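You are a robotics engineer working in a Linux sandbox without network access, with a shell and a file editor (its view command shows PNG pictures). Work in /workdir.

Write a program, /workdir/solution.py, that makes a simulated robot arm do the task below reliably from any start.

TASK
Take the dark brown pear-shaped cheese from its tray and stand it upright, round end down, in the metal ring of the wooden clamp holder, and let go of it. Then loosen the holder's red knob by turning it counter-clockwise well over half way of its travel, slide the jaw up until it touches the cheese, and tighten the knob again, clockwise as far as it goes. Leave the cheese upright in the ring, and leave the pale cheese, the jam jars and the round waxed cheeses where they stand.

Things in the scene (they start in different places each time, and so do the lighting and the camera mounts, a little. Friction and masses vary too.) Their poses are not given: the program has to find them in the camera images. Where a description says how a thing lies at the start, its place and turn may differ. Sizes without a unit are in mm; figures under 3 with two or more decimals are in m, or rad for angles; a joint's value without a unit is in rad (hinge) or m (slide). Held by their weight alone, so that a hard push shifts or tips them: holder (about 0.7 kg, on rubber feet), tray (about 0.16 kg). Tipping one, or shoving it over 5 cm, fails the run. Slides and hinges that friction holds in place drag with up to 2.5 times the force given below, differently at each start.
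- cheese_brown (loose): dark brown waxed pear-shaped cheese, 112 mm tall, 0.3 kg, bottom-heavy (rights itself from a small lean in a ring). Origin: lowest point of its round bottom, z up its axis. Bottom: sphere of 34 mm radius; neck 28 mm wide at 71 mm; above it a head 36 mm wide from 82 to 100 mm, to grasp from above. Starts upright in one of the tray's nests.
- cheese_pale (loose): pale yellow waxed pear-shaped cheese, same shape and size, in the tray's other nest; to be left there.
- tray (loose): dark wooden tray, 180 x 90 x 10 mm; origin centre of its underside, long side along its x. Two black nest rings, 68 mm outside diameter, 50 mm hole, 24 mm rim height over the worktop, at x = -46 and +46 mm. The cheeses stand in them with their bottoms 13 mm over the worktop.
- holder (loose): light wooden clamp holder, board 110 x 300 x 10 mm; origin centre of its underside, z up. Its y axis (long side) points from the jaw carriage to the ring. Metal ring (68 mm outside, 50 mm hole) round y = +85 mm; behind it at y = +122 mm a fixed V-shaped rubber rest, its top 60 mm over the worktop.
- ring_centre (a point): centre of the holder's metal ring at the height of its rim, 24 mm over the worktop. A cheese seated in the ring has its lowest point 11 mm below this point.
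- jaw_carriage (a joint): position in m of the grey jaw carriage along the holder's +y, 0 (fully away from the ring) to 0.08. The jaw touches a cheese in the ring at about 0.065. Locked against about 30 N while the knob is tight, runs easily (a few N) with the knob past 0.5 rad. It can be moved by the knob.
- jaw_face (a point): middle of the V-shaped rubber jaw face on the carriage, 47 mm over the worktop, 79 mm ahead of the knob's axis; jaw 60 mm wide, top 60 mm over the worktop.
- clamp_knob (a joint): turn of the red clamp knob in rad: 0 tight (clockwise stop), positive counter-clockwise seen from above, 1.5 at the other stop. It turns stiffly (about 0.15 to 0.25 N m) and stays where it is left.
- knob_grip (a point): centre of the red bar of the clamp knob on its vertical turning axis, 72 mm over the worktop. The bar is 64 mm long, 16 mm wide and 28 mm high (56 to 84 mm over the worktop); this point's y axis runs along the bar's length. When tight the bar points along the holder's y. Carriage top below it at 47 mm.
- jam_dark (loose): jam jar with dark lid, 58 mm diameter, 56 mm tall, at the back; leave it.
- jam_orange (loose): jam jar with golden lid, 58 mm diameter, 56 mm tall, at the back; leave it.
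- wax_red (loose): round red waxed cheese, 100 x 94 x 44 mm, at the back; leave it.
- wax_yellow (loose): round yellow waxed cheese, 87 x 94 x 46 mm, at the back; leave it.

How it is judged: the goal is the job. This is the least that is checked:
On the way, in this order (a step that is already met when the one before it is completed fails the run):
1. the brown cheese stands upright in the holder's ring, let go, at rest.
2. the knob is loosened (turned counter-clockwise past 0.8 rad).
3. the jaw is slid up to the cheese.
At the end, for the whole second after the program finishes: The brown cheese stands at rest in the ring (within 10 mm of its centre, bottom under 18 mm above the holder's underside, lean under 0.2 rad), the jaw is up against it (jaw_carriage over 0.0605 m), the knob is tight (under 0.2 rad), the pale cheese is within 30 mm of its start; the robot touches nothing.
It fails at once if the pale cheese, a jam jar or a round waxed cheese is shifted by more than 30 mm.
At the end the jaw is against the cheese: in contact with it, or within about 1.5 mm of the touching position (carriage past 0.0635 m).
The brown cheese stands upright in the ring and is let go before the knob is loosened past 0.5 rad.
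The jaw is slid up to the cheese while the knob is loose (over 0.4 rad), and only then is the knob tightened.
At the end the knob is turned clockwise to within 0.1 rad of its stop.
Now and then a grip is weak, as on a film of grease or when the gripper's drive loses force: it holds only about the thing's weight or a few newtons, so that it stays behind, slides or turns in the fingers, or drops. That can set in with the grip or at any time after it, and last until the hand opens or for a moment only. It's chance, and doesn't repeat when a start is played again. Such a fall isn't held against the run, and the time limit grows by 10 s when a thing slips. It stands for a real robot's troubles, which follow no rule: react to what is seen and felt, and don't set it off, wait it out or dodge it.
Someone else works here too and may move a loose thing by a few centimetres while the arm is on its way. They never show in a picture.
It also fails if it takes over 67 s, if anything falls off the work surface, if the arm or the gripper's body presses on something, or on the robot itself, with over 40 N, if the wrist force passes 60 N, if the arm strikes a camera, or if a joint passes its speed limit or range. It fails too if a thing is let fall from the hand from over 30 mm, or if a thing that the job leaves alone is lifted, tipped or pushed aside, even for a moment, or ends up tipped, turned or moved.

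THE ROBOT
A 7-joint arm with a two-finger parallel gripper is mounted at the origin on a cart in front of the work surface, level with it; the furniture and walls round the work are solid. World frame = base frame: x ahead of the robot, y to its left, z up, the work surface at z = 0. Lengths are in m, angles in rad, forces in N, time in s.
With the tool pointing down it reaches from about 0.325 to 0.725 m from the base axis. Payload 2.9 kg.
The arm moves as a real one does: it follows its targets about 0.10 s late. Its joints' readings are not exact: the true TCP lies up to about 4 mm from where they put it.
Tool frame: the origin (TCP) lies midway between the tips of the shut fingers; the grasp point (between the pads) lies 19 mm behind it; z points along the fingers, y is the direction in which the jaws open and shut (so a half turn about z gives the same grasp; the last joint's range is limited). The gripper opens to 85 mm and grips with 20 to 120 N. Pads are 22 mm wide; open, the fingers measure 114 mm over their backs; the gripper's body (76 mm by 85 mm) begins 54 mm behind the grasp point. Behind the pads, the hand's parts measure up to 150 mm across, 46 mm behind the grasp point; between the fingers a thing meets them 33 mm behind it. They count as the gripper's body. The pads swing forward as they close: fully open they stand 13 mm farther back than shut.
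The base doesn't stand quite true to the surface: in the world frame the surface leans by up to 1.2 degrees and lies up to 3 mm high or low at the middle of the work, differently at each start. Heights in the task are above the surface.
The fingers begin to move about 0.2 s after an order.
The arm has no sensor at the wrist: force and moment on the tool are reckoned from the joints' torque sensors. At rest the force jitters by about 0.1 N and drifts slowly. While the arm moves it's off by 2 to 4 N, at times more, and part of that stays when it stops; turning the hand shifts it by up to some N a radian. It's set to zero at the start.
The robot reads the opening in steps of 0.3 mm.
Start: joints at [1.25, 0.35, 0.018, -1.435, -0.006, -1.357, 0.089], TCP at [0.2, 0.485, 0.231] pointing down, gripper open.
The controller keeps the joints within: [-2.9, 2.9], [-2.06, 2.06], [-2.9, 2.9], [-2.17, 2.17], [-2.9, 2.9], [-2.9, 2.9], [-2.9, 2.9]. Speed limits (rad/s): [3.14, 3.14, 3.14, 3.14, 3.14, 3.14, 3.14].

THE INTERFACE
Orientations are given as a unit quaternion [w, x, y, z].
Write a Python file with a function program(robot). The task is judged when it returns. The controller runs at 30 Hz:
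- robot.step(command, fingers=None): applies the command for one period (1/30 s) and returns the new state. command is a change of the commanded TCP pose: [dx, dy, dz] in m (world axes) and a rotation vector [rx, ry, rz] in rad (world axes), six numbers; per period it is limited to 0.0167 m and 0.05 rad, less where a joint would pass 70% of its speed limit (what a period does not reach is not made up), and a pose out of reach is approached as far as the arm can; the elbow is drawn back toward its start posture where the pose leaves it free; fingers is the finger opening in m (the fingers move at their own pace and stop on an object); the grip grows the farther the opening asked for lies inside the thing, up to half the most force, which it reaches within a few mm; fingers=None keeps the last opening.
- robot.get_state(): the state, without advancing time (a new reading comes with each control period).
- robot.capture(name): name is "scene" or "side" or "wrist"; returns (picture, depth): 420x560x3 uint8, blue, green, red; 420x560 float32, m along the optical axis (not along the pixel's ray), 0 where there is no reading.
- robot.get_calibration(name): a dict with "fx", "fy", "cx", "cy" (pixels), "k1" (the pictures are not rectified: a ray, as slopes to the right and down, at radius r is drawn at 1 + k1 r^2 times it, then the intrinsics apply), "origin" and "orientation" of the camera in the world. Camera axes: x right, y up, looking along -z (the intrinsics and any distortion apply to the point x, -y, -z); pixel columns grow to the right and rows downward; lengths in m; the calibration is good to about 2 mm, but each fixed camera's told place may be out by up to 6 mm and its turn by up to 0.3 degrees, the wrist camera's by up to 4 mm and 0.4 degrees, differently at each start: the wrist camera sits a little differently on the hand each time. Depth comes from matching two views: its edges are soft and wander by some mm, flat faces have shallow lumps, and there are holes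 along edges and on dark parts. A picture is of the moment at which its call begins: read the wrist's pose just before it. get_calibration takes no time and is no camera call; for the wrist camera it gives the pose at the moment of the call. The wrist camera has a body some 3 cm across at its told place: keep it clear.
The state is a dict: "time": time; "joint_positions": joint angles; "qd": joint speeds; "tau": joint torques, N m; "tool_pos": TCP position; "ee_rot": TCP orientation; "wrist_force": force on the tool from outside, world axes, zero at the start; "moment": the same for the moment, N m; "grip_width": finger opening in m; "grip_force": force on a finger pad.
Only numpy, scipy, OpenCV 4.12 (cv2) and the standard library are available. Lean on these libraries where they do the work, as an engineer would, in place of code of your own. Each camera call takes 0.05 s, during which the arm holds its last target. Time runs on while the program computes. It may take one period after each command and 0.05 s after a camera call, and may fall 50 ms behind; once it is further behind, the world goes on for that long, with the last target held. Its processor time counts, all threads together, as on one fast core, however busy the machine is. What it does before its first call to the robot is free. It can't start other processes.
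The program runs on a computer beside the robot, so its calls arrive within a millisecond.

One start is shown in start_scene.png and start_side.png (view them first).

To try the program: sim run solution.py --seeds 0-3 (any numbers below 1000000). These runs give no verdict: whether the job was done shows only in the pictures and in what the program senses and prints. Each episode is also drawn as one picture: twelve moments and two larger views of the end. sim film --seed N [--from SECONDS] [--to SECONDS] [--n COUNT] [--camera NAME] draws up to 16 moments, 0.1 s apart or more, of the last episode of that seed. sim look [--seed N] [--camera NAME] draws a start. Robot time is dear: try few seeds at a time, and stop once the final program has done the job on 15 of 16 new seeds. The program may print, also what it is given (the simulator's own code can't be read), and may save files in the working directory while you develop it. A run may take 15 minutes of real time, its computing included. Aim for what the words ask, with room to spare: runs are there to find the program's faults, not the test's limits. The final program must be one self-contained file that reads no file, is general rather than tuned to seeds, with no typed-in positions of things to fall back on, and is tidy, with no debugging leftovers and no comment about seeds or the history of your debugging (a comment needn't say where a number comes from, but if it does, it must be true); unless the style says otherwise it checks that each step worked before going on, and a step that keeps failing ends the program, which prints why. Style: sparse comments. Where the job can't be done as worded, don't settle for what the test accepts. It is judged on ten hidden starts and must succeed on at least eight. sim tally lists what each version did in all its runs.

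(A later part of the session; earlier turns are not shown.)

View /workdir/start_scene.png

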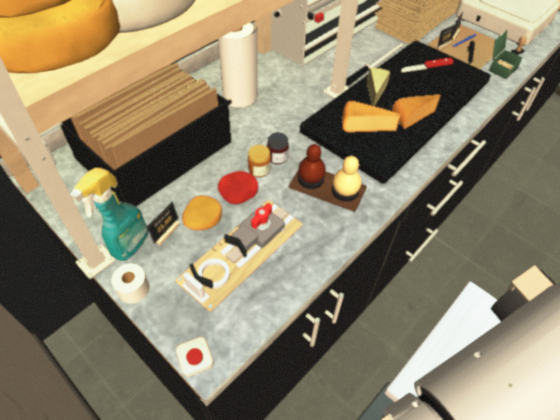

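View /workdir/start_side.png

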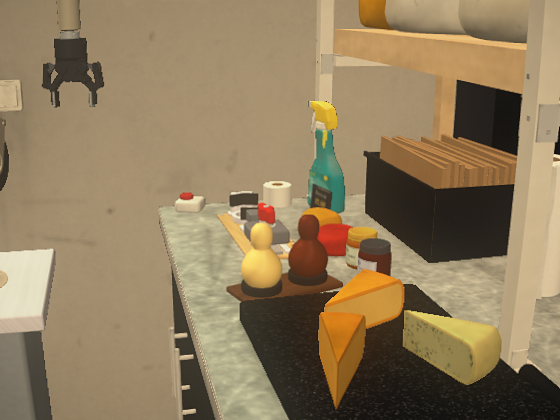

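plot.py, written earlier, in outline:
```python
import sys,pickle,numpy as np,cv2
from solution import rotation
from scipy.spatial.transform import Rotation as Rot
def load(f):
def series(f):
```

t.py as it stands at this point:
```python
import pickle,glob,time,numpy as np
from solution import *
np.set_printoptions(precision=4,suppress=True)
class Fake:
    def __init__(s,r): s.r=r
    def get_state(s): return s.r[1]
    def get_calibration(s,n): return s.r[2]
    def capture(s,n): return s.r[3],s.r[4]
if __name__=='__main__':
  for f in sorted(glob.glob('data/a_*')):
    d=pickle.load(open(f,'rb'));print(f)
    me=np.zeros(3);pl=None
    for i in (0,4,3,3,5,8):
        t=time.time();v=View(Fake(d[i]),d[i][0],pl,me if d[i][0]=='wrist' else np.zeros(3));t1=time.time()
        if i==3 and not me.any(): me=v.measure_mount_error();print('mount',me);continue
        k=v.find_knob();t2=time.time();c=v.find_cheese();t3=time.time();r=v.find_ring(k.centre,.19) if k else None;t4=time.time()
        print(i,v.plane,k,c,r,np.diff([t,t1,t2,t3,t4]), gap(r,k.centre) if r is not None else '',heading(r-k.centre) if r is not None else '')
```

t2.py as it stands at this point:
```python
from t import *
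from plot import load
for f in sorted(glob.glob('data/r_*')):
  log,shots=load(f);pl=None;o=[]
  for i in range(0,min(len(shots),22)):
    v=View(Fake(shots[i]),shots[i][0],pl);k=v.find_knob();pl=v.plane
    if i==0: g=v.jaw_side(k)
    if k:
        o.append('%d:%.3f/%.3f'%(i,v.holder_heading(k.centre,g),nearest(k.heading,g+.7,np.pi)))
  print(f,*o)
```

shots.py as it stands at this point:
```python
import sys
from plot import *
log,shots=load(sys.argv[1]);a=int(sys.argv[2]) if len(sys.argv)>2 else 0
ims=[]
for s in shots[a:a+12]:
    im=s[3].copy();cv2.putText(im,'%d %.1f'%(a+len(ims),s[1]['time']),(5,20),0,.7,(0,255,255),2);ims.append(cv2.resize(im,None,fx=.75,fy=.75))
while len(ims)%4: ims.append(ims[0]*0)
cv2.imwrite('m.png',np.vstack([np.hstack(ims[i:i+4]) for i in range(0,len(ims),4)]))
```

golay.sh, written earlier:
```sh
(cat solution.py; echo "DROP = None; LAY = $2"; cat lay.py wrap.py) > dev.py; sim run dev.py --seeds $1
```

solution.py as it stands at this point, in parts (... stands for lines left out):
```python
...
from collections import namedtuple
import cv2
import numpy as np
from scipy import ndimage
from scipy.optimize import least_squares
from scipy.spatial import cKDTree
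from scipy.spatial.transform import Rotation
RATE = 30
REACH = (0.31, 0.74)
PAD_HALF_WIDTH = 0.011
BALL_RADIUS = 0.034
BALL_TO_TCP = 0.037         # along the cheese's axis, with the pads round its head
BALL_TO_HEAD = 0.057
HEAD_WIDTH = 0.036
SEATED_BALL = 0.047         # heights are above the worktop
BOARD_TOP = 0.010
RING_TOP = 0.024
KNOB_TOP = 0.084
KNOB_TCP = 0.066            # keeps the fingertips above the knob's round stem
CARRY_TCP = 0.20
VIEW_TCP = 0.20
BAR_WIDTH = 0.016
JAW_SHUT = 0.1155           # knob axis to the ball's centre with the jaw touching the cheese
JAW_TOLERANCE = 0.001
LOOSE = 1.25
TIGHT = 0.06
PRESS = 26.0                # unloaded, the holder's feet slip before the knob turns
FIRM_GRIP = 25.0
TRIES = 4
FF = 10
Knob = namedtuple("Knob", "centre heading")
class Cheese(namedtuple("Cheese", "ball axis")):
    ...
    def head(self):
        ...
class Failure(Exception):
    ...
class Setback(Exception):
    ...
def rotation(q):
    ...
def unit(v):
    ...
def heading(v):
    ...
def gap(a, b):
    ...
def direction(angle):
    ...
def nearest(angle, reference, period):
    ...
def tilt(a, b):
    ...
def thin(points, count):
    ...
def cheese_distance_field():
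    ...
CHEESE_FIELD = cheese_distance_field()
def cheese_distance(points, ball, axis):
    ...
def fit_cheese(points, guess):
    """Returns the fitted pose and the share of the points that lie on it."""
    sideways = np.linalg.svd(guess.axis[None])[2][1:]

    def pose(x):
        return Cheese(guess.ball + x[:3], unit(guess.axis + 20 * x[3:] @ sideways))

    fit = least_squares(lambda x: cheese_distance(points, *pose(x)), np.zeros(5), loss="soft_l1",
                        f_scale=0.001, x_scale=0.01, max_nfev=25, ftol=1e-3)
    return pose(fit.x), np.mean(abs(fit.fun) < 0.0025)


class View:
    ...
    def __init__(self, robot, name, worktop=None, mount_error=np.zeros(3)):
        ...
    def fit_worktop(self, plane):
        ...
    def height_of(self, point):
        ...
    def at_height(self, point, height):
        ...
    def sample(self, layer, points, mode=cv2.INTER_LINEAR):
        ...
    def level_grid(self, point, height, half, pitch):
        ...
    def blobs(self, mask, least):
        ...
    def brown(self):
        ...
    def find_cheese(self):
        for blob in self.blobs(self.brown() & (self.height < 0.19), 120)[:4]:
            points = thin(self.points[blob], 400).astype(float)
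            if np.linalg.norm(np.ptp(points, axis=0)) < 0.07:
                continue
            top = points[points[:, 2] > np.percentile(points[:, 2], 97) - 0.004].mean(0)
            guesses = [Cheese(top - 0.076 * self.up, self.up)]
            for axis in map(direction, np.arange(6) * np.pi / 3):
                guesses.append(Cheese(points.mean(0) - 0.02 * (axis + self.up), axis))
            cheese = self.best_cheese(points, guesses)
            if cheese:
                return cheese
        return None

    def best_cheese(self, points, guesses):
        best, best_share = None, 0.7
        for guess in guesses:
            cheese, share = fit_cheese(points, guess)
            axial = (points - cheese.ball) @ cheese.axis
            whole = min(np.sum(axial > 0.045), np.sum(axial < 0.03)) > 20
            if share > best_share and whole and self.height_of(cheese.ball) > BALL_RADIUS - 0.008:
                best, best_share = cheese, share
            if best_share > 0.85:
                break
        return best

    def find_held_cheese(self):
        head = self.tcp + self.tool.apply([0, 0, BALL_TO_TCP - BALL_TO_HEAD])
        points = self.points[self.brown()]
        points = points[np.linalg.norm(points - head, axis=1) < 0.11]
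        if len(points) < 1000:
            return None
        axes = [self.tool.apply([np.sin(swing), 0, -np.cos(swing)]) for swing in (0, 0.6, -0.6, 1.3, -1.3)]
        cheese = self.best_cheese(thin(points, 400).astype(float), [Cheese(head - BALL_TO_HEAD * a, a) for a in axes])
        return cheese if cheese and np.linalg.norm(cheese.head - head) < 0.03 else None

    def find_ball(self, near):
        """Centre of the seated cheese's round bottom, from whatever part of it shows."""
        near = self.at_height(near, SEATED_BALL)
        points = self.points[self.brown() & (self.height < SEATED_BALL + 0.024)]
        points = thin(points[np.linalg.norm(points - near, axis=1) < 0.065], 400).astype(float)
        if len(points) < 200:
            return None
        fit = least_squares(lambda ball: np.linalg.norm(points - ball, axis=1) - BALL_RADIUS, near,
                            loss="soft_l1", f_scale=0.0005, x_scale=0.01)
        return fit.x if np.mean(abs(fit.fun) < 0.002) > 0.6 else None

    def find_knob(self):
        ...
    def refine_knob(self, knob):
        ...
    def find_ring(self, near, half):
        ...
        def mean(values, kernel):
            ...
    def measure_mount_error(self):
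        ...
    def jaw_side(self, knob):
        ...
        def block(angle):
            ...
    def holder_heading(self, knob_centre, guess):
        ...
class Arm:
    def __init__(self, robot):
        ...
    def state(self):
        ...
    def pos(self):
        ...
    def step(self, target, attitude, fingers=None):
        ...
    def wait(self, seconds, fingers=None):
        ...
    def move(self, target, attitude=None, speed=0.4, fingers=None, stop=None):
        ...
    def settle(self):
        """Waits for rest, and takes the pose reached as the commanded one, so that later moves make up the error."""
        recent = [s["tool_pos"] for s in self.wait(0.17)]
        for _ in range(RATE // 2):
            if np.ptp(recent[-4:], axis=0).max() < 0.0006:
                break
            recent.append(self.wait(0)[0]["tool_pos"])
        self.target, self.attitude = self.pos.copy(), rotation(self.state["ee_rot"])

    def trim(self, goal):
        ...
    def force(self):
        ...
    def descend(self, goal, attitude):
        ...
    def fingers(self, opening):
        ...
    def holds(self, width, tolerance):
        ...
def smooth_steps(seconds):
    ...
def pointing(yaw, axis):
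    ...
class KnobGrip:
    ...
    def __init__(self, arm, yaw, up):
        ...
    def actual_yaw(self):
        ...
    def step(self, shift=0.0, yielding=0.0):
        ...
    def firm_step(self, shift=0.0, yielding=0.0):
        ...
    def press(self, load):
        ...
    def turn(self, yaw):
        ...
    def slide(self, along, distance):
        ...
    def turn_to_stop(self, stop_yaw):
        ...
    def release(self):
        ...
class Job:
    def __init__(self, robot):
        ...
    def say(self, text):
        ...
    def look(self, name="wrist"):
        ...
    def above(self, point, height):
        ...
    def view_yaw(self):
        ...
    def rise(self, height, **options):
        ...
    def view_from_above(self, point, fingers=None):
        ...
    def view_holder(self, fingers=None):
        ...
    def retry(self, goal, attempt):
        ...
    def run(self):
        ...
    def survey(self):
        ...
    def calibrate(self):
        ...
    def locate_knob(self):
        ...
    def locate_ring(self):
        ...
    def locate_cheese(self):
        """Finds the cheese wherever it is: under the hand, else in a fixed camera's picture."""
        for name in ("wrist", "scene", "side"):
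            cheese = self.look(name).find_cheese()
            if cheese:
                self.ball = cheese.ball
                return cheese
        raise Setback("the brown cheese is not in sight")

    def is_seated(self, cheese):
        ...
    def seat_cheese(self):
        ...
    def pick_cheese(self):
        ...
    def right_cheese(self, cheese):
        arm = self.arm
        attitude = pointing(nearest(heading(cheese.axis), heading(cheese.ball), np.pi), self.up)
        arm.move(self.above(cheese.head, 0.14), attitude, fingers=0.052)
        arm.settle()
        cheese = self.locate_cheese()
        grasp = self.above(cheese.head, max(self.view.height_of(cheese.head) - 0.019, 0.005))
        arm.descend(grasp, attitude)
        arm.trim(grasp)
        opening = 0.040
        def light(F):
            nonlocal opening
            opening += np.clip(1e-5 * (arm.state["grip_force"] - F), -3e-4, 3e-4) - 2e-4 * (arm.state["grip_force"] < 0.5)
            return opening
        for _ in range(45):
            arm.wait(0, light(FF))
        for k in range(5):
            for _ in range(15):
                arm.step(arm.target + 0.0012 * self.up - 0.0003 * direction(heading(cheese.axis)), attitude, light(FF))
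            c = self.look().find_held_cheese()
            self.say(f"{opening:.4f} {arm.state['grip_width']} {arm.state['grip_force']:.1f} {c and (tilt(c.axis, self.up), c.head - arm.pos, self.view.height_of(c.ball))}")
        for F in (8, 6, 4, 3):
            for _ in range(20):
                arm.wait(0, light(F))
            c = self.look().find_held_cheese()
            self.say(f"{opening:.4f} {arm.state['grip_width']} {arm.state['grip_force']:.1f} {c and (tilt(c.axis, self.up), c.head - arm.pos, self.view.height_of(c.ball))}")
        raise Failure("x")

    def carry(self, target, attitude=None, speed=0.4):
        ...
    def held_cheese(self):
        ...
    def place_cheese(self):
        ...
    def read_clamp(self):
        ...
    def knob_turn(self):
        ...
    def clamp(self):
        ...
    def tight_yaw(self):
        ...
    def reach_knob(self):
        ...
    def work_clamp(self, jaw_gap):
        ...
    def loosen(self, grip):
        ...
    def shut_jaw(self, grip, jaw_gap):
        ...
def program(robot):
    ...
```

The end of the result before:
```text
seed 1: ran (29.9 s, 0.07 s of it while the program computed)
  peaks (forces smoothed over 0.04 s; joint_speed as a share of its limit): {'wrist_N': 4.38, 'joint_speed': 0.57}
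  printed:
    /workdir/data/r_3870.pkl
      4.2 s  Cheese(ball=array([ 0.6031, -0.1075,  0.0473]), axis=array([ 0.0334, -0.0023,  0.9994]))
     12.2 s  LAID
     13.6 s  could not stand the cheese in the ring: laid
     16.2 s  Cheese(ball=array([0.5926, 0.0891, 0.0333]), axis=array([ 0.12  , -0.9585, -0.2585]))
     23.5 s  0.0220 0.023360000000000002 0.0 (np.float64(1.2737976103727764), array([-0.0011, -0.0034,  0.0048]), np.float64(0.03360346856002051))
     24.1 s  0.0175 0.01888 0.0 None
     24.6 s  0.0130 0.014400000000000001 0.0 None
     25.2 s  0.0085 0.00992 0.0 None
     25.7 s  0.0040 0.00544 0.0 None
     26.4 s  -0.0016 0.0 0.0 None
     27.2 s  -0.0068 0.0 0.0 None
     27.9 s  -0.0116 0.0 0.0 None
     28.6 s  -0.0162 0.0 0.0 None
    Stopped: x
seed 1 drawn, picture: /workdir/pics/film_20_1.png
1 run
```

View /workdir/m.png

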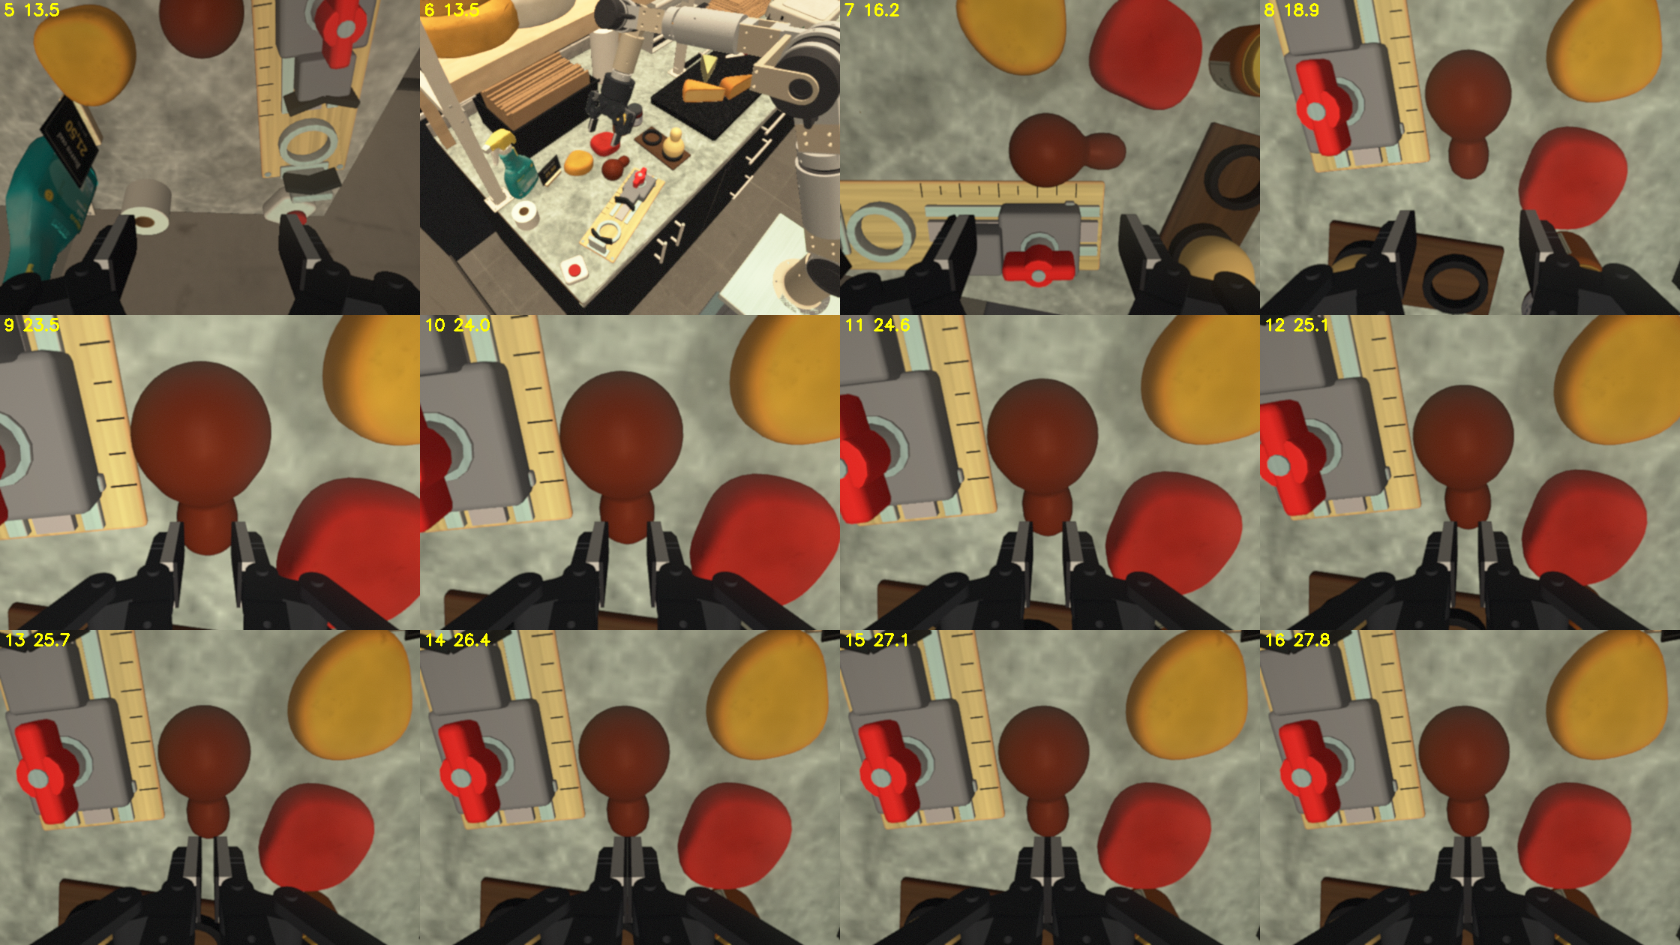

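```bash
cd /workdir; python3 - <<'E'
from plot import *
log,_=load('data/r_3870.pkl')
for c,f,s in log:
    if 21<s['time']<23.5: print('%.2f'%s['time'],f and round(f*1e3,2),round(s['grip_width']*1e3,1),round(s['grip_force'],1),(s['tool_pos']*1e3).round(1),s['wrist_force'][2].round(1))
E
```

```text
21.02 None 52.2 0.0 [601.7  31.4  28.7] 2.1
21.05 None 52.2 0.0 [601.6  31.4  28.6] 2.0
21.08 None 52.2 0.0 [601.4  31.5  28.5] 2.0
21.12 None 52.2 0.0 [601.3  31.7  28.4] 1.8
21.15 None 52.2 0.0 [601.1  32.1  28.3] 0.7
21.18 None 52.2 0.0 [601.   32.5  28.2] 0.8
21.22 None 52.2 0.0 [600.9  33.   28.1] 0.5
21.25 None 52.2 0.0 [601.1  33.6  28.2] 0.1
21.28 None 52.2 0.0 [601.4  34.1  28.4] 0.1
21.32 None 52.2 0.0 [601.7  34.5  28.6] 0.9
21.35 None 52.2 0.0 [601.9  35.   28.8] 0.3
21.38 None 52.2 0.0 [602.1  35.4  28.9] 0.7
21.42 None 52.2 0.0 [602.3  35.8  29. ] 0.8
21.45 None 52.2 0.0 [602.4  35.9  29.1] 0.6
21.48 None 52.2 0.0 [602.5  35.6  29.2] 0.8
21.52 39.7 52.2 0.0 [602.7  35.3  29.3] 0.7
21.55 39.4 52.2 0.0 [602.8  35.1  29.3] 0.9
21.58 39.1 52.2 0.0 [602.8  35.   29.4] 0.9
21.62 38.8 52.2 0.0 [602.9  34.9  29.4] 0.8
21.65 38.5 52.2 0.0 [603.   34.9  29.4] 0.8
21.68 38.2 52.2 0.0 [603.   34.8  29.5] 0.9
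21.72 37.9 48.3 0.0 [603.1  34.7  29.5] 0.6
21.75 37.6 43.8 0.0 [603.1  34.7  29.5] 0.7
21.78 37.3 39.7 0.0 [603.1  34.6  29.5] 0.6
21.82 37.0 39.0 0.0 [603.2  34.6  29.5] 0.8
21.85 36.7 38.4 0.0 [603.2  34.6  29.5] 0.9
21.88 36.4 38.1 0.0 [603.2  34.6  29.5] 0.9
21.92 36.1 38.1 0.0 [603.2  34.6  29.5] 0.9
21.95 35.8 37.8 0.0 [603.3  34.6  29.5] 0.7
21.98 35.5 37.4 0.0 [603.3  34.6  29.6] 0.5
22.02 35.2 37.1 0.0 [603.3  34.5  29.5] 0.6
22.05 34.9 36.8 0.0 [603.3  34.5  29.6] 0.6
22.08 34.6 36.5 0.0 [603.3  34.6  29.6] 0.6
22.12 34.3 36.2 0.0 [603.3  34.5  29.6] 0.6
22.15 34.0 35.8 0.0 [603.3  34.5  29.6] 0.7
22.18 33.7 35.5 0.0 [603.3  34.6  29.6] 0.7
22.22 33.4 35.2 0.0 [603.3  34.6  29.6] 0.6
22.25 33.1 34.9 0.0 [603.3  34.6  29.6] 0.7
22.28 32.8 34.6 0.0 [603.3  34.6  29.6] 0.7
22.32 32.5 34.2 0.0 [603.4  34.6  29.6] 0.7
22.35 32.2 33.9 0.0 [603.4  34.6  29.6] 0.8
22.38 31.9 33.6 0.0 [603.4  34.6  29.6] 0.8
22.42 31.6 33.3 0.0 [603.4  34.6  29.6] 0.7
22.45 31.3 33.3 0.0 [603.4  34.6  29.6] 0.7
22.48 31.0 33.0 0.0 [603.4  34.6  29.6] 0.7
22.52 30.7 32.6 0.0 [603.4  34.6  29.6] 0.8
22.55 30.4 32.3 0.0 [603.4  34.6  29.6] 0.8
22.58 30.1 32.0 0.0 [603.4  34.6  29.6] 0.9
22.62 29.8 31.7 0.1 [603.4  34.6  29.6] 1.0
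22.65 29.5 31.4 0.1 [603.4  34.5  29.6] 1.0
22.68 29.2 31.0 0.1 [603.4  34.5  29.6] 1.1
22.72 28.9 30.7 0.1 [603.4  34.5  29.6] 1.0
22.75 28.6 30.4 0.2 [603.5  34.4  29.6] 1.1
22.78 28.31 30.1 0.2 [603.5  34.4  29.7] 1.3
22.82 28.01 29.8 0.2 [603.4  34.4  29.7] 1.3
22.85 27.71 29.4 0.2 [603.4  34.4  29.7] 1.3
22.88 27.41 29.1 0.2 [603.3  34.4  29.7] 1.7
22.92 27.11 28.8 0.2 [603.1  34.3  29.7] 1.6
22.95 26.82 28.5 0.2 [602.9  34.3  29.7] 1.9
22.98 26.52 28.5 0.2 [602.8  34.3  29.7] 1.6
23.02 26.22 28.2 0.2 [602.6  34.2  29.7] 1.7
23.05 25.92 27.8 0.1 [602.5  34.3  29.7] 1.5
23.08 25.62 27.5 0.0 [602.8  34.4  29.9] 1.7
23.12 25.32 27.2 0.0 [603.   34.6  30.2] 1.3
23.15 25.02 26.9 0.0 [602.8  34.8  30.6] 0.9
23.18 24.72 26.6 0.0 [602.5  35.   30.9] 0.7
23.22 24.42 26.2 0.0 [602.2  35.4  31.2] 0.2
23.25 24.12 25.9 0.0 [601.8  35.8  31.7] -0.4
23.28 23.82 25.6 0.0 [601.6  36.2  32.6] 0.3
23.32 23.52 25.3 0.0 [601.7  36.5  34.1] -0.3
23.35 23.22 25.0 0.0 [601.9  36.9  35.7] -0.5
23.38 22.92 24.6 0.0 [602.1  37.2  37.5] -1.0
23.42 22.62 24.3 0.0 [602.2  37.5  39.1] -1.2
23.45 22.32 24.0 0.0 [602.4  37.9  40.8] -1.2
23.48 22.02 24.0 0.0 [602.5  38.2  42.4] -0.3
```

```bash
cd /workdir; cat > t2.py <<'E'
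from t import *
from plot import load
np.set_printoptions(precision=4)
log,shots=load(f'data/r_3870.pkl');pl=None
for i in (2,7,8,9,10):
    v=View(Fake(shots[i]),shots[i][0],pl,np.array([.0007,-.003,0]));pl=v.plane;c=v.find_cheese()
    print(i,'%.1f'%shots[i][1]['time'],v.tcp,v.plane,c,c and v.height_of(c.head))
E
python3 t2.py; python3 plot.py data/r_3870.pkl 16 24
```

View /workdir/m.png

```text
2 2.3 [0.4762 0.1541 0.2012] [-0.0246 -0.0017  0.0132] None None
7 16.2 [0.5989 0.0884 0.1627] [-0.0235 -0.0024  0.0138] Cheese(ball=array([0.5926, 0.0891, 0.0333]), axis=array([ 0.12  , -0.9585, -0.2585])) 0.018908284850549108
8 18.9 [0.6018 0.0388 0.1395] [-0.0215 -0.0063  0.0127] Cheese(ball=array([0.5926, 0.0887, 0.033 ]), axis=array([ 0.1796, -0.9471,  0.2658])) 0.04861224573842876
9 23.5 [0.6025 0.0382 0.0424] [-0.0217 -0.0058  0.0128] Cheese(ball=array([0.5926, 0.089 , 0.033 ]), axis=array([ 0.1622, -0.9511, -0.2627])) 0.018577827185901494
10 24.0 [0.6025 0.0427 0.0624] [-0.0215 -0.0063  0.0126] Cheese(ball=array([0.5926, 0.089 , 0.033 ]), axis=array([ 0.2741, -0.9111,  0.308 ])) 0.051184192434248446
```

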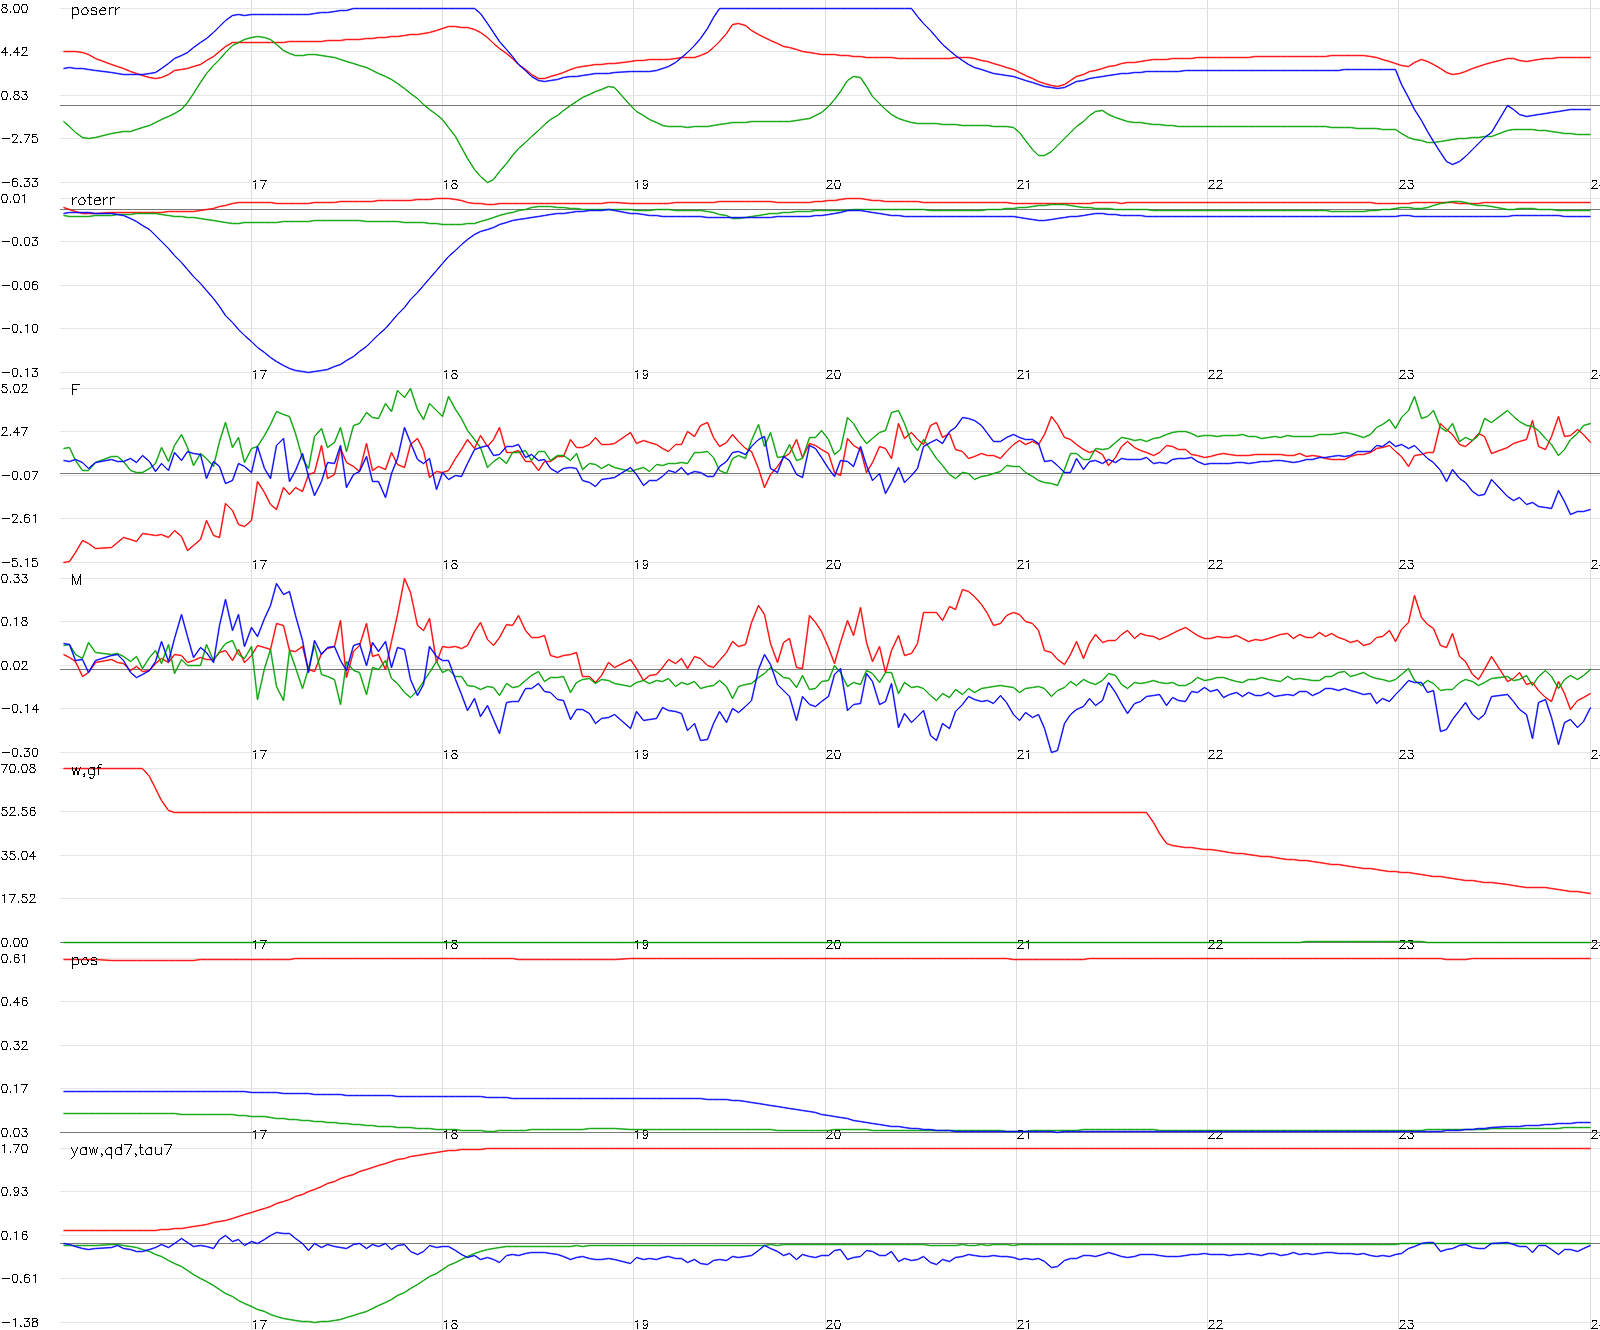

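```bash
cd /workdir; python3 - <<'E'
s=open('solution.py').read()
def rep(a,b):
    global s
    assert s.count(a)==1,a
    s=s.replace(a,b)
a=s.index("    def best_cheese");b=s.index("    def find_held_cheese")
s=s[:a]+'''    def best_cheese(self, points, guesses):
        """The best pose that explains both the ball's and the head's points, if any."""
        best, best_share = None, 0.65
        for guess in guesses:
            ball = fit_cheese(points, guess).ball
            on_head = np.linalg.norm(points - ball, axis=1) > 0.048
            if min(on_head.sum(), (~on_head).sum()) < 12 or self.height_of(ball) < BALL_RADIUS - 0.008:
                continue
            face = points[on_head].mean(0)
            cheese = fit_cheese(points, Cheese(ball, unit(face + 0.013 * unit(face - self.origin) - ball)))
            close = abs(cheese_distance(points, *cheese)) < 0.003
            share = min(close[on_head].mean(), close[~on_head].mean())
            if share > best_share:
                best, best_share = cheese, share
            if best_share > 0.8:
                break
        return best

'''+s[b:]
rep('''    """Returns the fitted pose and the share of the points that lie on it."""
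''','')
rep("return pose(fit.x), np.mean(abs(fit.fun) < 0.0025)","return pose(fit.x)")
rep('''self.wait(0.17)]
        for _ in range(RATE // 2):
            if np.ptp(recent[-4:], axis=0).max() < 0.0006:''','''self.wait(0.27)]
        for _ in range(RATE // 2):
            if np.ptp(recent[-7:], axis=0).max() < 0.001:''')
open('solution.py','w').write(s)
E
cat > t3.py <<'E'
from t import *
from plot import load
import solution
np.set_printoptions(precision=3)
for f in sorted(glob.glob('data/r_*')):
  log,shots=load(f);pl=None;o=[]
  for i in range(0,min(len(shots),22)):
    v=View(Fake(shots[i]),shots[i][0],pl);pl=v.plane if shots[i][0]=='wrist' else pl
    t=time.time();c=v.find_held_cheese() if shots[i][1]['grip_force']>20 and shots[i][1]['grip_width']>.03 else v.find_cheese();t=time.time()-t
    o.append('%d%s:'%(i,shots[i][0][:2])+('%.2f/%.0f'%(tilt(c.axis,v.up),v.height_of(c.ball)*1e3) if c else '-')+('!' if t>.1 else ''))
  print(f[5:],*o)
E
python3 t3.py; bash golay.sh 1 "(0.585,0.13,-1.5)"; python3 shots.py data/r_3870.pkl 8
```

View /workdir/m.png

```text
r_2899.pkl 0sc:0.07/46 1wr:- 2wr:- 3wr:0.01/48 4wr:0.01/47 5wr:0.01/160 6wr:0.00/162 7wr:0.01/111 8wr:0.01/111 9wr:0.01/48 10wr:0.01/48 11wr:- 12wr:- 13wr:- 14wr:- 15wr:- 16wr:0.97/30 17wr:0.01/48
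r_3748.pkl 0sc:0.03/46 1wr:- 2wr:- 3wr:0.01/47 4wr:0.01/47 5wr:0.01/161 6wr:- 7sc:- 8si:- 9wr:- 10sc:- 11si:- 12wr:- 13sc:- 14si:- 15wr:- 16sc:- 17si:-
r_3870.pkl 0sc:0.05/45 1wr:- 2wr:- 3wr:0.01/48 4wr:0.01/47 5wr:- 6sc:1.83/31 7wr:1.83/34 8wr:1.84/34 9wr:1.84/34 10wr:1.83/34 11wr:1.83/34 12wr:1.84/34 13wr:1.83/34 14wr:1.83/34 15wr:1.84/34 16wr:1.84/34 17wr:1.84/34
r_4317.pkl 0sc:0.05/48 1wr:- 2wr:- 3wr:0.01/48 4wr:0.01/48 5wr:0.01/166 6wr:0.00/170 7wr:0.01/110 8wr:0.01/111 9wr:0.01/110 10wr:0.05/48 11wr:0.05/49 12wr:- 13wr:- 14wr:- 15wr:- 16wr:- 17wr:1.77/72 18wr:0.05/49
r_4902.pkl 0sc:0.08/45 1wr:1.11/20 2wr:1.63/49 3wr:0.01/48 4wr:0.01/48 5wr:0.01/165 6wr:0.01/167 7wr:0.01/110 8wr:0.01/110 9wr:0.01/48 10wr:0.00/48 11wr:- 12wr:- 13wr:- 14wr:- 15wr:- 16wr:1.83/75 17wr:0.01/49
r_5485.pkl 0sc:0.06/48 1wr:- 2wr:- 3wr:0.01/47 4wr:0.01/47 5wr:0.01/162 6wr:- 7sc:- 8si:1.75/30 9wr:1.83/33 10wr:1.83/33 11wr:1.83/33 12wr:1.83/33 13wr:1.83/33 14wr:1.83/33
r_6565.pkl 0sc:- 1wr:- 2wr:- 3wr:0.01/47 4wr:0.01/47 5wr:0.01/159 6wr:0.03/160 7wr:0.01/111 8wr:0.01/48 9wr:0.01/48 10wr:- 11wr:- 12wr:- 13wr:- 14wr:1.37/35 15wr:- 16wr:0.02/48
r_6938.pkl 0sc:0.03/47 1wr:- 2wr:- 3wr:0.01/48 4wr:0.01/48 5wr:0.01/141 6wr:0.01/147 7wr:0.01/103 8wr:0.03/48 9wr:- 10wr:- 11wr:- 12wr:0.88/26 13wr:0.03/48
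r_7227.pkl 0sc:0.05/45 1wr:- 2wr:- 3wr:0.01/47 4wr:0.01/47 5wr:0.02/162 6wr:0.01/165 7wr:0.01/108 8wr:0.01/161 9wr:0.01/166 10wr:0.01/108 11wr:0.02/48 12wr:0.01/48 13wr:- 14wr:- 15wr:- 16wr:- 17wr:- 18wr:2.14/90 19wr:0.02/48
r_7723.pkl 0sc:0.07/46 1wr:- 2wr:- 3wr:0.01/48 4wr:0.01/48 5wr:0.01/163 6wr:0.01/166 7wr:0.01/108 8wr:0.00/49 9wr:0.00/48 10wr:- 11wr:- 12wr:- 13wr:- 14wr:- 15wr:- 16wr:0.01/48
seed 1: ran (40.92 s)
  peaks (forces smoothed over 0.04 s; joint_speed as a share of its limit): {'wrist_N': 10.27, 'joint_speed': 0.46}
  printed:
    /workdir/data/r_3870.pkl
      4.2 s  Cheese(ball=array([ 0.6033, -0.1075,  0.0472]), axis=array([0.0303, 0.0016, 0.9995]))
     12.4 s  LAID
     13.8 s  could not stand the cheese in the ring: laid
     16.8 s  Cheese(ball=array([0.5885, 0.0964, 0.0332]), axis=array([ 0.0626, -0.9642, -0.2575]))
     22.6 s  could not stand the cheese in the ring: the hand met something on the way down
     25.3 s  Cheese(ball=array([0.5887, 0.0964, 0.0331]), axis=array([ 0.0527, -0.9646, -0.2583]))
     31.1 s  could not stand the cheese in the ring: the hand met something on the way down
     33.8 s  Cheese(ball=array([0.5883, 0.0962, 0.0331]), axis=array([ 0.068 , -0.9634, -0.2593]))
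     39.6 s  could not stand the cheese in the ring: the hand met something on the way down
    Stopped: could not stand the cheese in the ring in 4 tries
seed 1 drawn, picture: /workdir/pics/film_21_1.png
1 run
```

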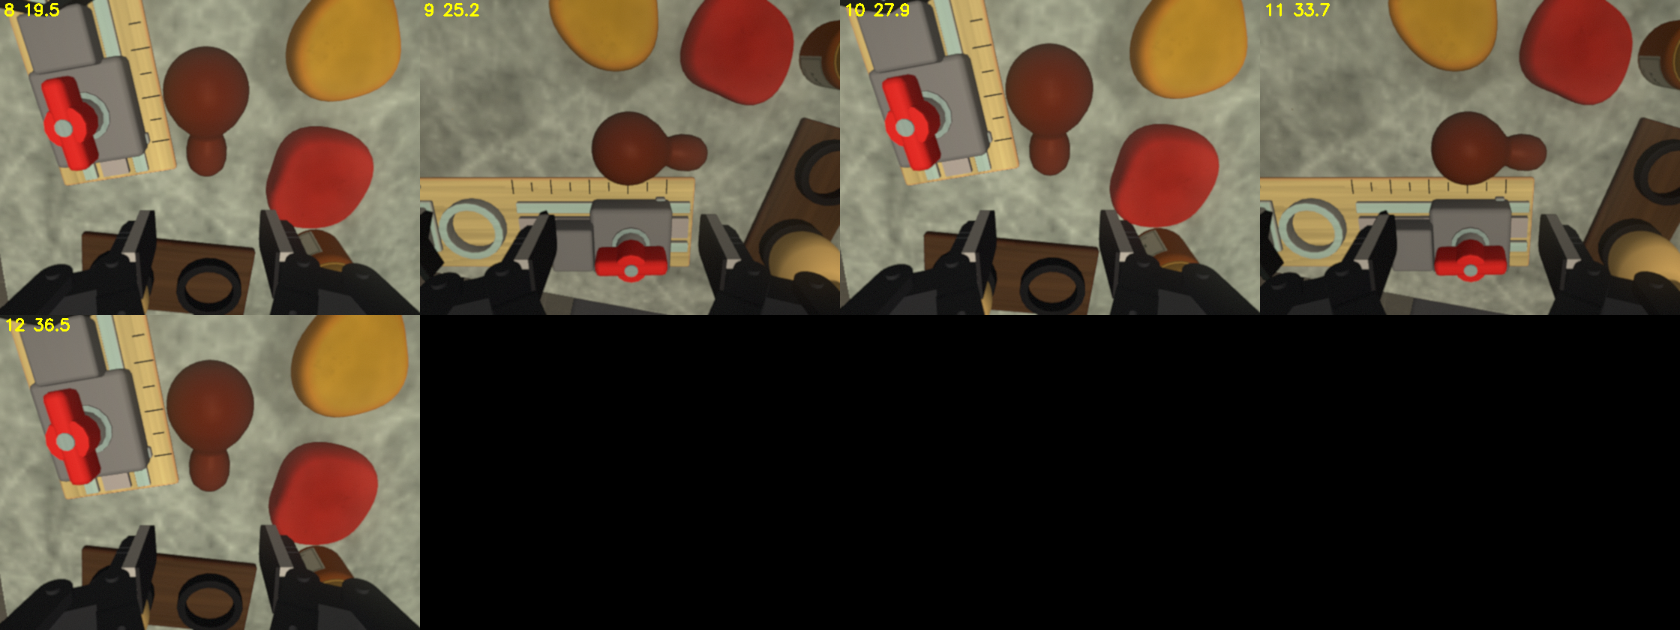

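```bash
cd /workdir; cat > t2.py <<'E'
from t import *
from plot import load
np.set_printoptions(precision=4)
log,shots=load(f'data/r_3870.pkl')
v=View(Fake(shots[8]),'wrist',np.array([-0.0215,-0.0063,0.0127]),np.array([.0007,-.003,0]))
for c,f,s in log:
    if 20.6<s['time']<21.9: print('%.2f'%s['time'],s['tool_pos'],round(v.height_of(s['tool_pos']),4),s['wrist_force'].round(1),s['grip_force'])
ims=[]
for f,i in (('4902',1),('6565',0),('7227',18)):
    log,shots=load(f'data/r_{f}.pkl');v=View(Fake(shots[i]),shots[i][0]);im=v.image.copy();im[v.brown()]=(0,255,0);ims.append(im)
cv2.imwrite('m.png',np.hstack(ims))
E
python3 t2.py
```

View /workdir/m.png

```text
20.62 [0.5951 0.0438 0.0896] 0.09 [1.4 0.7 1.5] 0.0
20.65 [0.5949 0.043  0.0858] 0.0862 [2.1 0.3 2.7] 0.0
20.68 [0.5947 0.0424 0.0818] 0.0822 [-0.2  0.4  2.6] 0.0
20.72 [0.5946 0.0419 0.0779] 0.0783 [0.5 1.7 3.1] 0.0
20.75 [0.5944 0.0415 0.0739] 0.0743 [-0.1  1.3  2.2] 0.0
20.78 [0.5942 0.0413 0.0699] 0.0703 [1.3 0.5 1.6] 0.0
20.82 [0.5941 0.0411 0.0659] 0.0663 [1.7 1.5 0.4] 0.0
20.85 [0.5939 0.041  0.062 ] 0.0623 [ 1.1  1.7 -0.7] 0.0
20.88 [0.5938 0.0408 0.0581] 0.0584 [ 1.   2.1 -1. ] 0.0
20.92 [0.5936 0.0407 0.0542] 0.0545 [0.2 2.3 0.1] 0.0
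20.95 [0.5935 0.0406 0.0504] 0.0508 [1.6 3.1 1.3] 0.0
20.98 [0.5933 0.0405 0.0467] 0.047 [2.7 2.3 1.7] 0.0
21.02 [0.5932 0.0404 0.0431] 0.0434 [2.5 2.  1.1] 0.0
21.05 [0.5931 0.0403 0.0395] 0.0399 [1.4 0.9 0.8] 0.0
21.08 [0.593  0.0402 0.0362] 0.0365 [1.8 0.9 1.1] 0.0
21.12 [0.5928 0.0401 0.0329] 0.0332 [1.  1.  0.8] 0.0
21.15 [0.5927 0.04   0.0298] 0.0301 [ 2.4  1.1 -1. ] 0.0
21.18 [0.5926 0.0399 0.0268] 0.0271 [4.1 1.3 0. ] 0.0
21.22 [0.5925 0.0398 0.024 ] 0.0244 [2.9 1.1 0.4] 0.0
21.25 [0.5924 0.0398 0.0214] 0.0217 [ 1.3  2.6 -0.1] 0.0
21.28 [0.5923 0.0397 0.019 ] 0.0193 [1.3 3.7 0.4] 0.0
21.32 [0.5923 0.0396 0.0167] 0.017 [1.2 3.1 1.9] 0.0
21.35 [0.5922 0.0396 0.0146] 0.0149 [0.9 2.2 1. ] 0.0
21.38 [0.5921 0.0395 0.0127] 0.013 [0.9 2.2 1.9] 0.0
21.42 [0.5921 0.0395 0.011 ] 0.0113 [1.3 2.6 1.9] 0.0
21.45 [0.592  0.0395 0.0095] 0.0098 [1.  2.6 1.5] 0.0
21.48 [0.592  0.0394 0.0082] 0.0085 [0.  2.8 1.9] 0.0
21.52 [0.592  0.0394 0.0071] 0.0074 [1.  3.1 1.6] 0.0
21.55 [0.5919 0.0394 0.0061] 0.0064 [2.2 3.2 2. ] 0.0
21.58 [0.5919 0.0393 0.0054] 0.0057 [3.  3.3 6.7] 3.056305559584871
21.62 [0.5919 0.0392 0.0054] 0.0057 [2.2 2.6 7.3] 2.638451582752168
21.65 [0.5919 0.0391 0.0053] 0.0056 [ 2.4  2.8 10.5] 4.391873121385288
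21.68 [0.5919 0.0391 0.0052] 0.0055 [ 2.4  2.5 11.4] 4.687999947345816
21.72 [0.5919 0.0391 0.0052] 0.0055 [ 2.3  2.6 12.1] 5.216047612193506
21.75 [0.5919 0.0391 0.0052] 0.0055 [ 2.7  2.8 11.9] 5.0699916572193615
21.78 [0.5919 0.0391 0.0052] 0.0055 [ 3.2  2.8 11.9] 5.111984648101497
21.82 [0.5919 0.0391 0.0052] 0.0055 [ 3.2  2.7 12.1] 5.111794848635327
21.85 [0.5918 0.0392 0.0052] 0.0055 [ 3.   2.7 12.2] 5.1659128098981455
21.88 [0.5917 0.0393 0.0053] 0.0056 [4.9 2.4 8.2] 3.449218520181603
```

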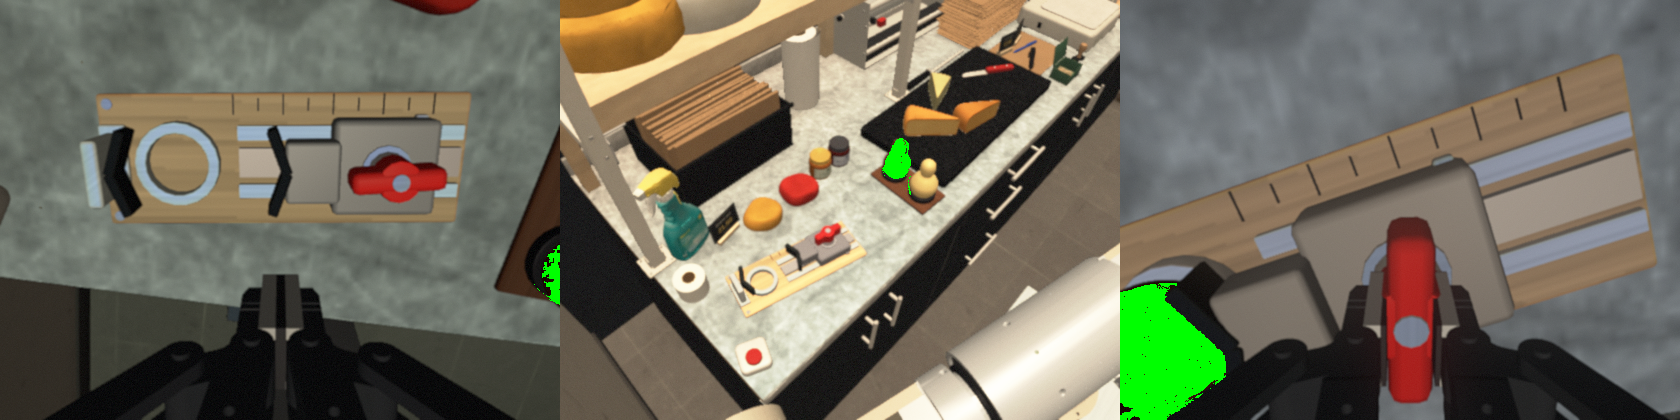

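```bash
cd /workdir; python3 - <<'E'
s=open('solution.py').read()
def rep(a,b):
    global s
    assert s.count(a)==1,a
    s=s.replace(a,b)
rep('''            close = abs(cheese_distance(points, *cheese)) < 0.003
''','''            close = abs(cheese_distance(points, *cheese)) < max(0.003, 0.006 * np.linalg.norm(ball - self.origin))
''')
rep('''            if cheese:
                return cheese
        return None
''','''            if cheese and self.sample(np.ones_like(self.hue), np.array([[cheese.ball, cheese.head]])).min() > 0.5:
                return cheese
        return None
''')
rep('''    def find_ball(self''','''    def finger_floor(self, cheese, yaw, opening):
        """The lowest height of the TCP at which the hand clears the other things, round a fallen cheese's head."""
        near = self.valid & (self.height > 0.005) & (self.height < 0.135)
        near &= np.hypot(*np.moveaxis(self.points[..., :2] - cheese.head[:2], -1, 0)) < 0.09
        points, height = self.points[near], self.height[near]
        x, y = (abs((points - cheese.head) @ direction(angle)) for angle in (yaw, yaw + np.pi / 2))
        underside = np.interp(y - opening / 2, [0.011, 0.012, 0.02, 0.055], [0, 0.008, 0.035, 0.06])
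        underside = np.maximum(underside, np.interp(x, [0.016, 0.024, 0.045], [0, 0.035, 0.07]))
        in_way = (x < 0.045) & (y < 0.08) & (cheese_distance(points, *cheese) > 0.007)
        in_way &= (y > opening / 2) | (height > 0.04)
        return np.sort(np.r_[np.zeros(20), (height - underside)[in_way]])[-20]

    def find_ball(self''')
a=s.index("        attitude = pointing(nearest(heading(cheese.axis)");b=s.index("        opening = 0.040")
s=s[:a]+'''        square = nearest(heading(cheese.axis), heading(cheese.ball), np.pi)
        options = [(square + skew, opening) for skew in (0, 0.3, -0.3) for opening in (0.052, 0.044)]
        floors = [self.view.finger_floor(cheese, *option) for option in options]
        self.say(f"{np.array(floors)}")
        lowest = max(self.view.height_of(cheese.head) - 0.017, 0.003)
        choice = np.argmin(np.maximum(floors, lowest))
        if floors[choice] > lowest + 0.008:
            raise Failure("the cheese has fallen where the fingers cannot get round its head")
        yaw, opening = options[choice]
        attitude, grasp = pointing(yaw, self.up), self.above(cheese.head, max(floors[choice], lowest))
        arm.move(self.above(grasp, 0.14), attitude, fingers=opening)
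        arm.descend(grasp + 0.045 * self.up, attitude)
        arm.trim(grasp + 0.045 * self.up)
        arm.descend(grasp, attitude)
'''+s[b:]
rep("opening = 0.040","opening = 0.036")
open('solution.py','w').write(s)
E
bash golay.sh 1 "(0.59,0.2,-1.4)"; python3 shots.py data/r_3870.pkl 7
```

View /workdir/m.png

```text
seed 1: ran (17.87 s)
  peaks (forces smoothed over 0.04 s; joint_speed as a share of its limit): {'wrist_N': 4.44, 'joint_speed': 0.49}
  printed:
    /workdir/data/r_3870.pkl
      4.2 s  Cheese(ball=array([ 0.6033, -0.1075,  0.0472]), axis=array([0.0303, 0.0016, 0.9995]))
     12.2 s  LAID
     13.7 s  could not stand the cheese in the ring: laid
     16.6 s  Cheese(ball=array([0.5972, 0.1663, 0.0331]), axis=array([ 0.1624, -0.9526, -0.2574]))
     16.6 s  [0.064  0.0612 0.0635 0.0607 0.0591 0.0587]
    Stopped: the cheese has fallen where the fingers cannot get round its head
seed 1 drawn, picture: /workdir/pics/film_22_1.png
1 run
```

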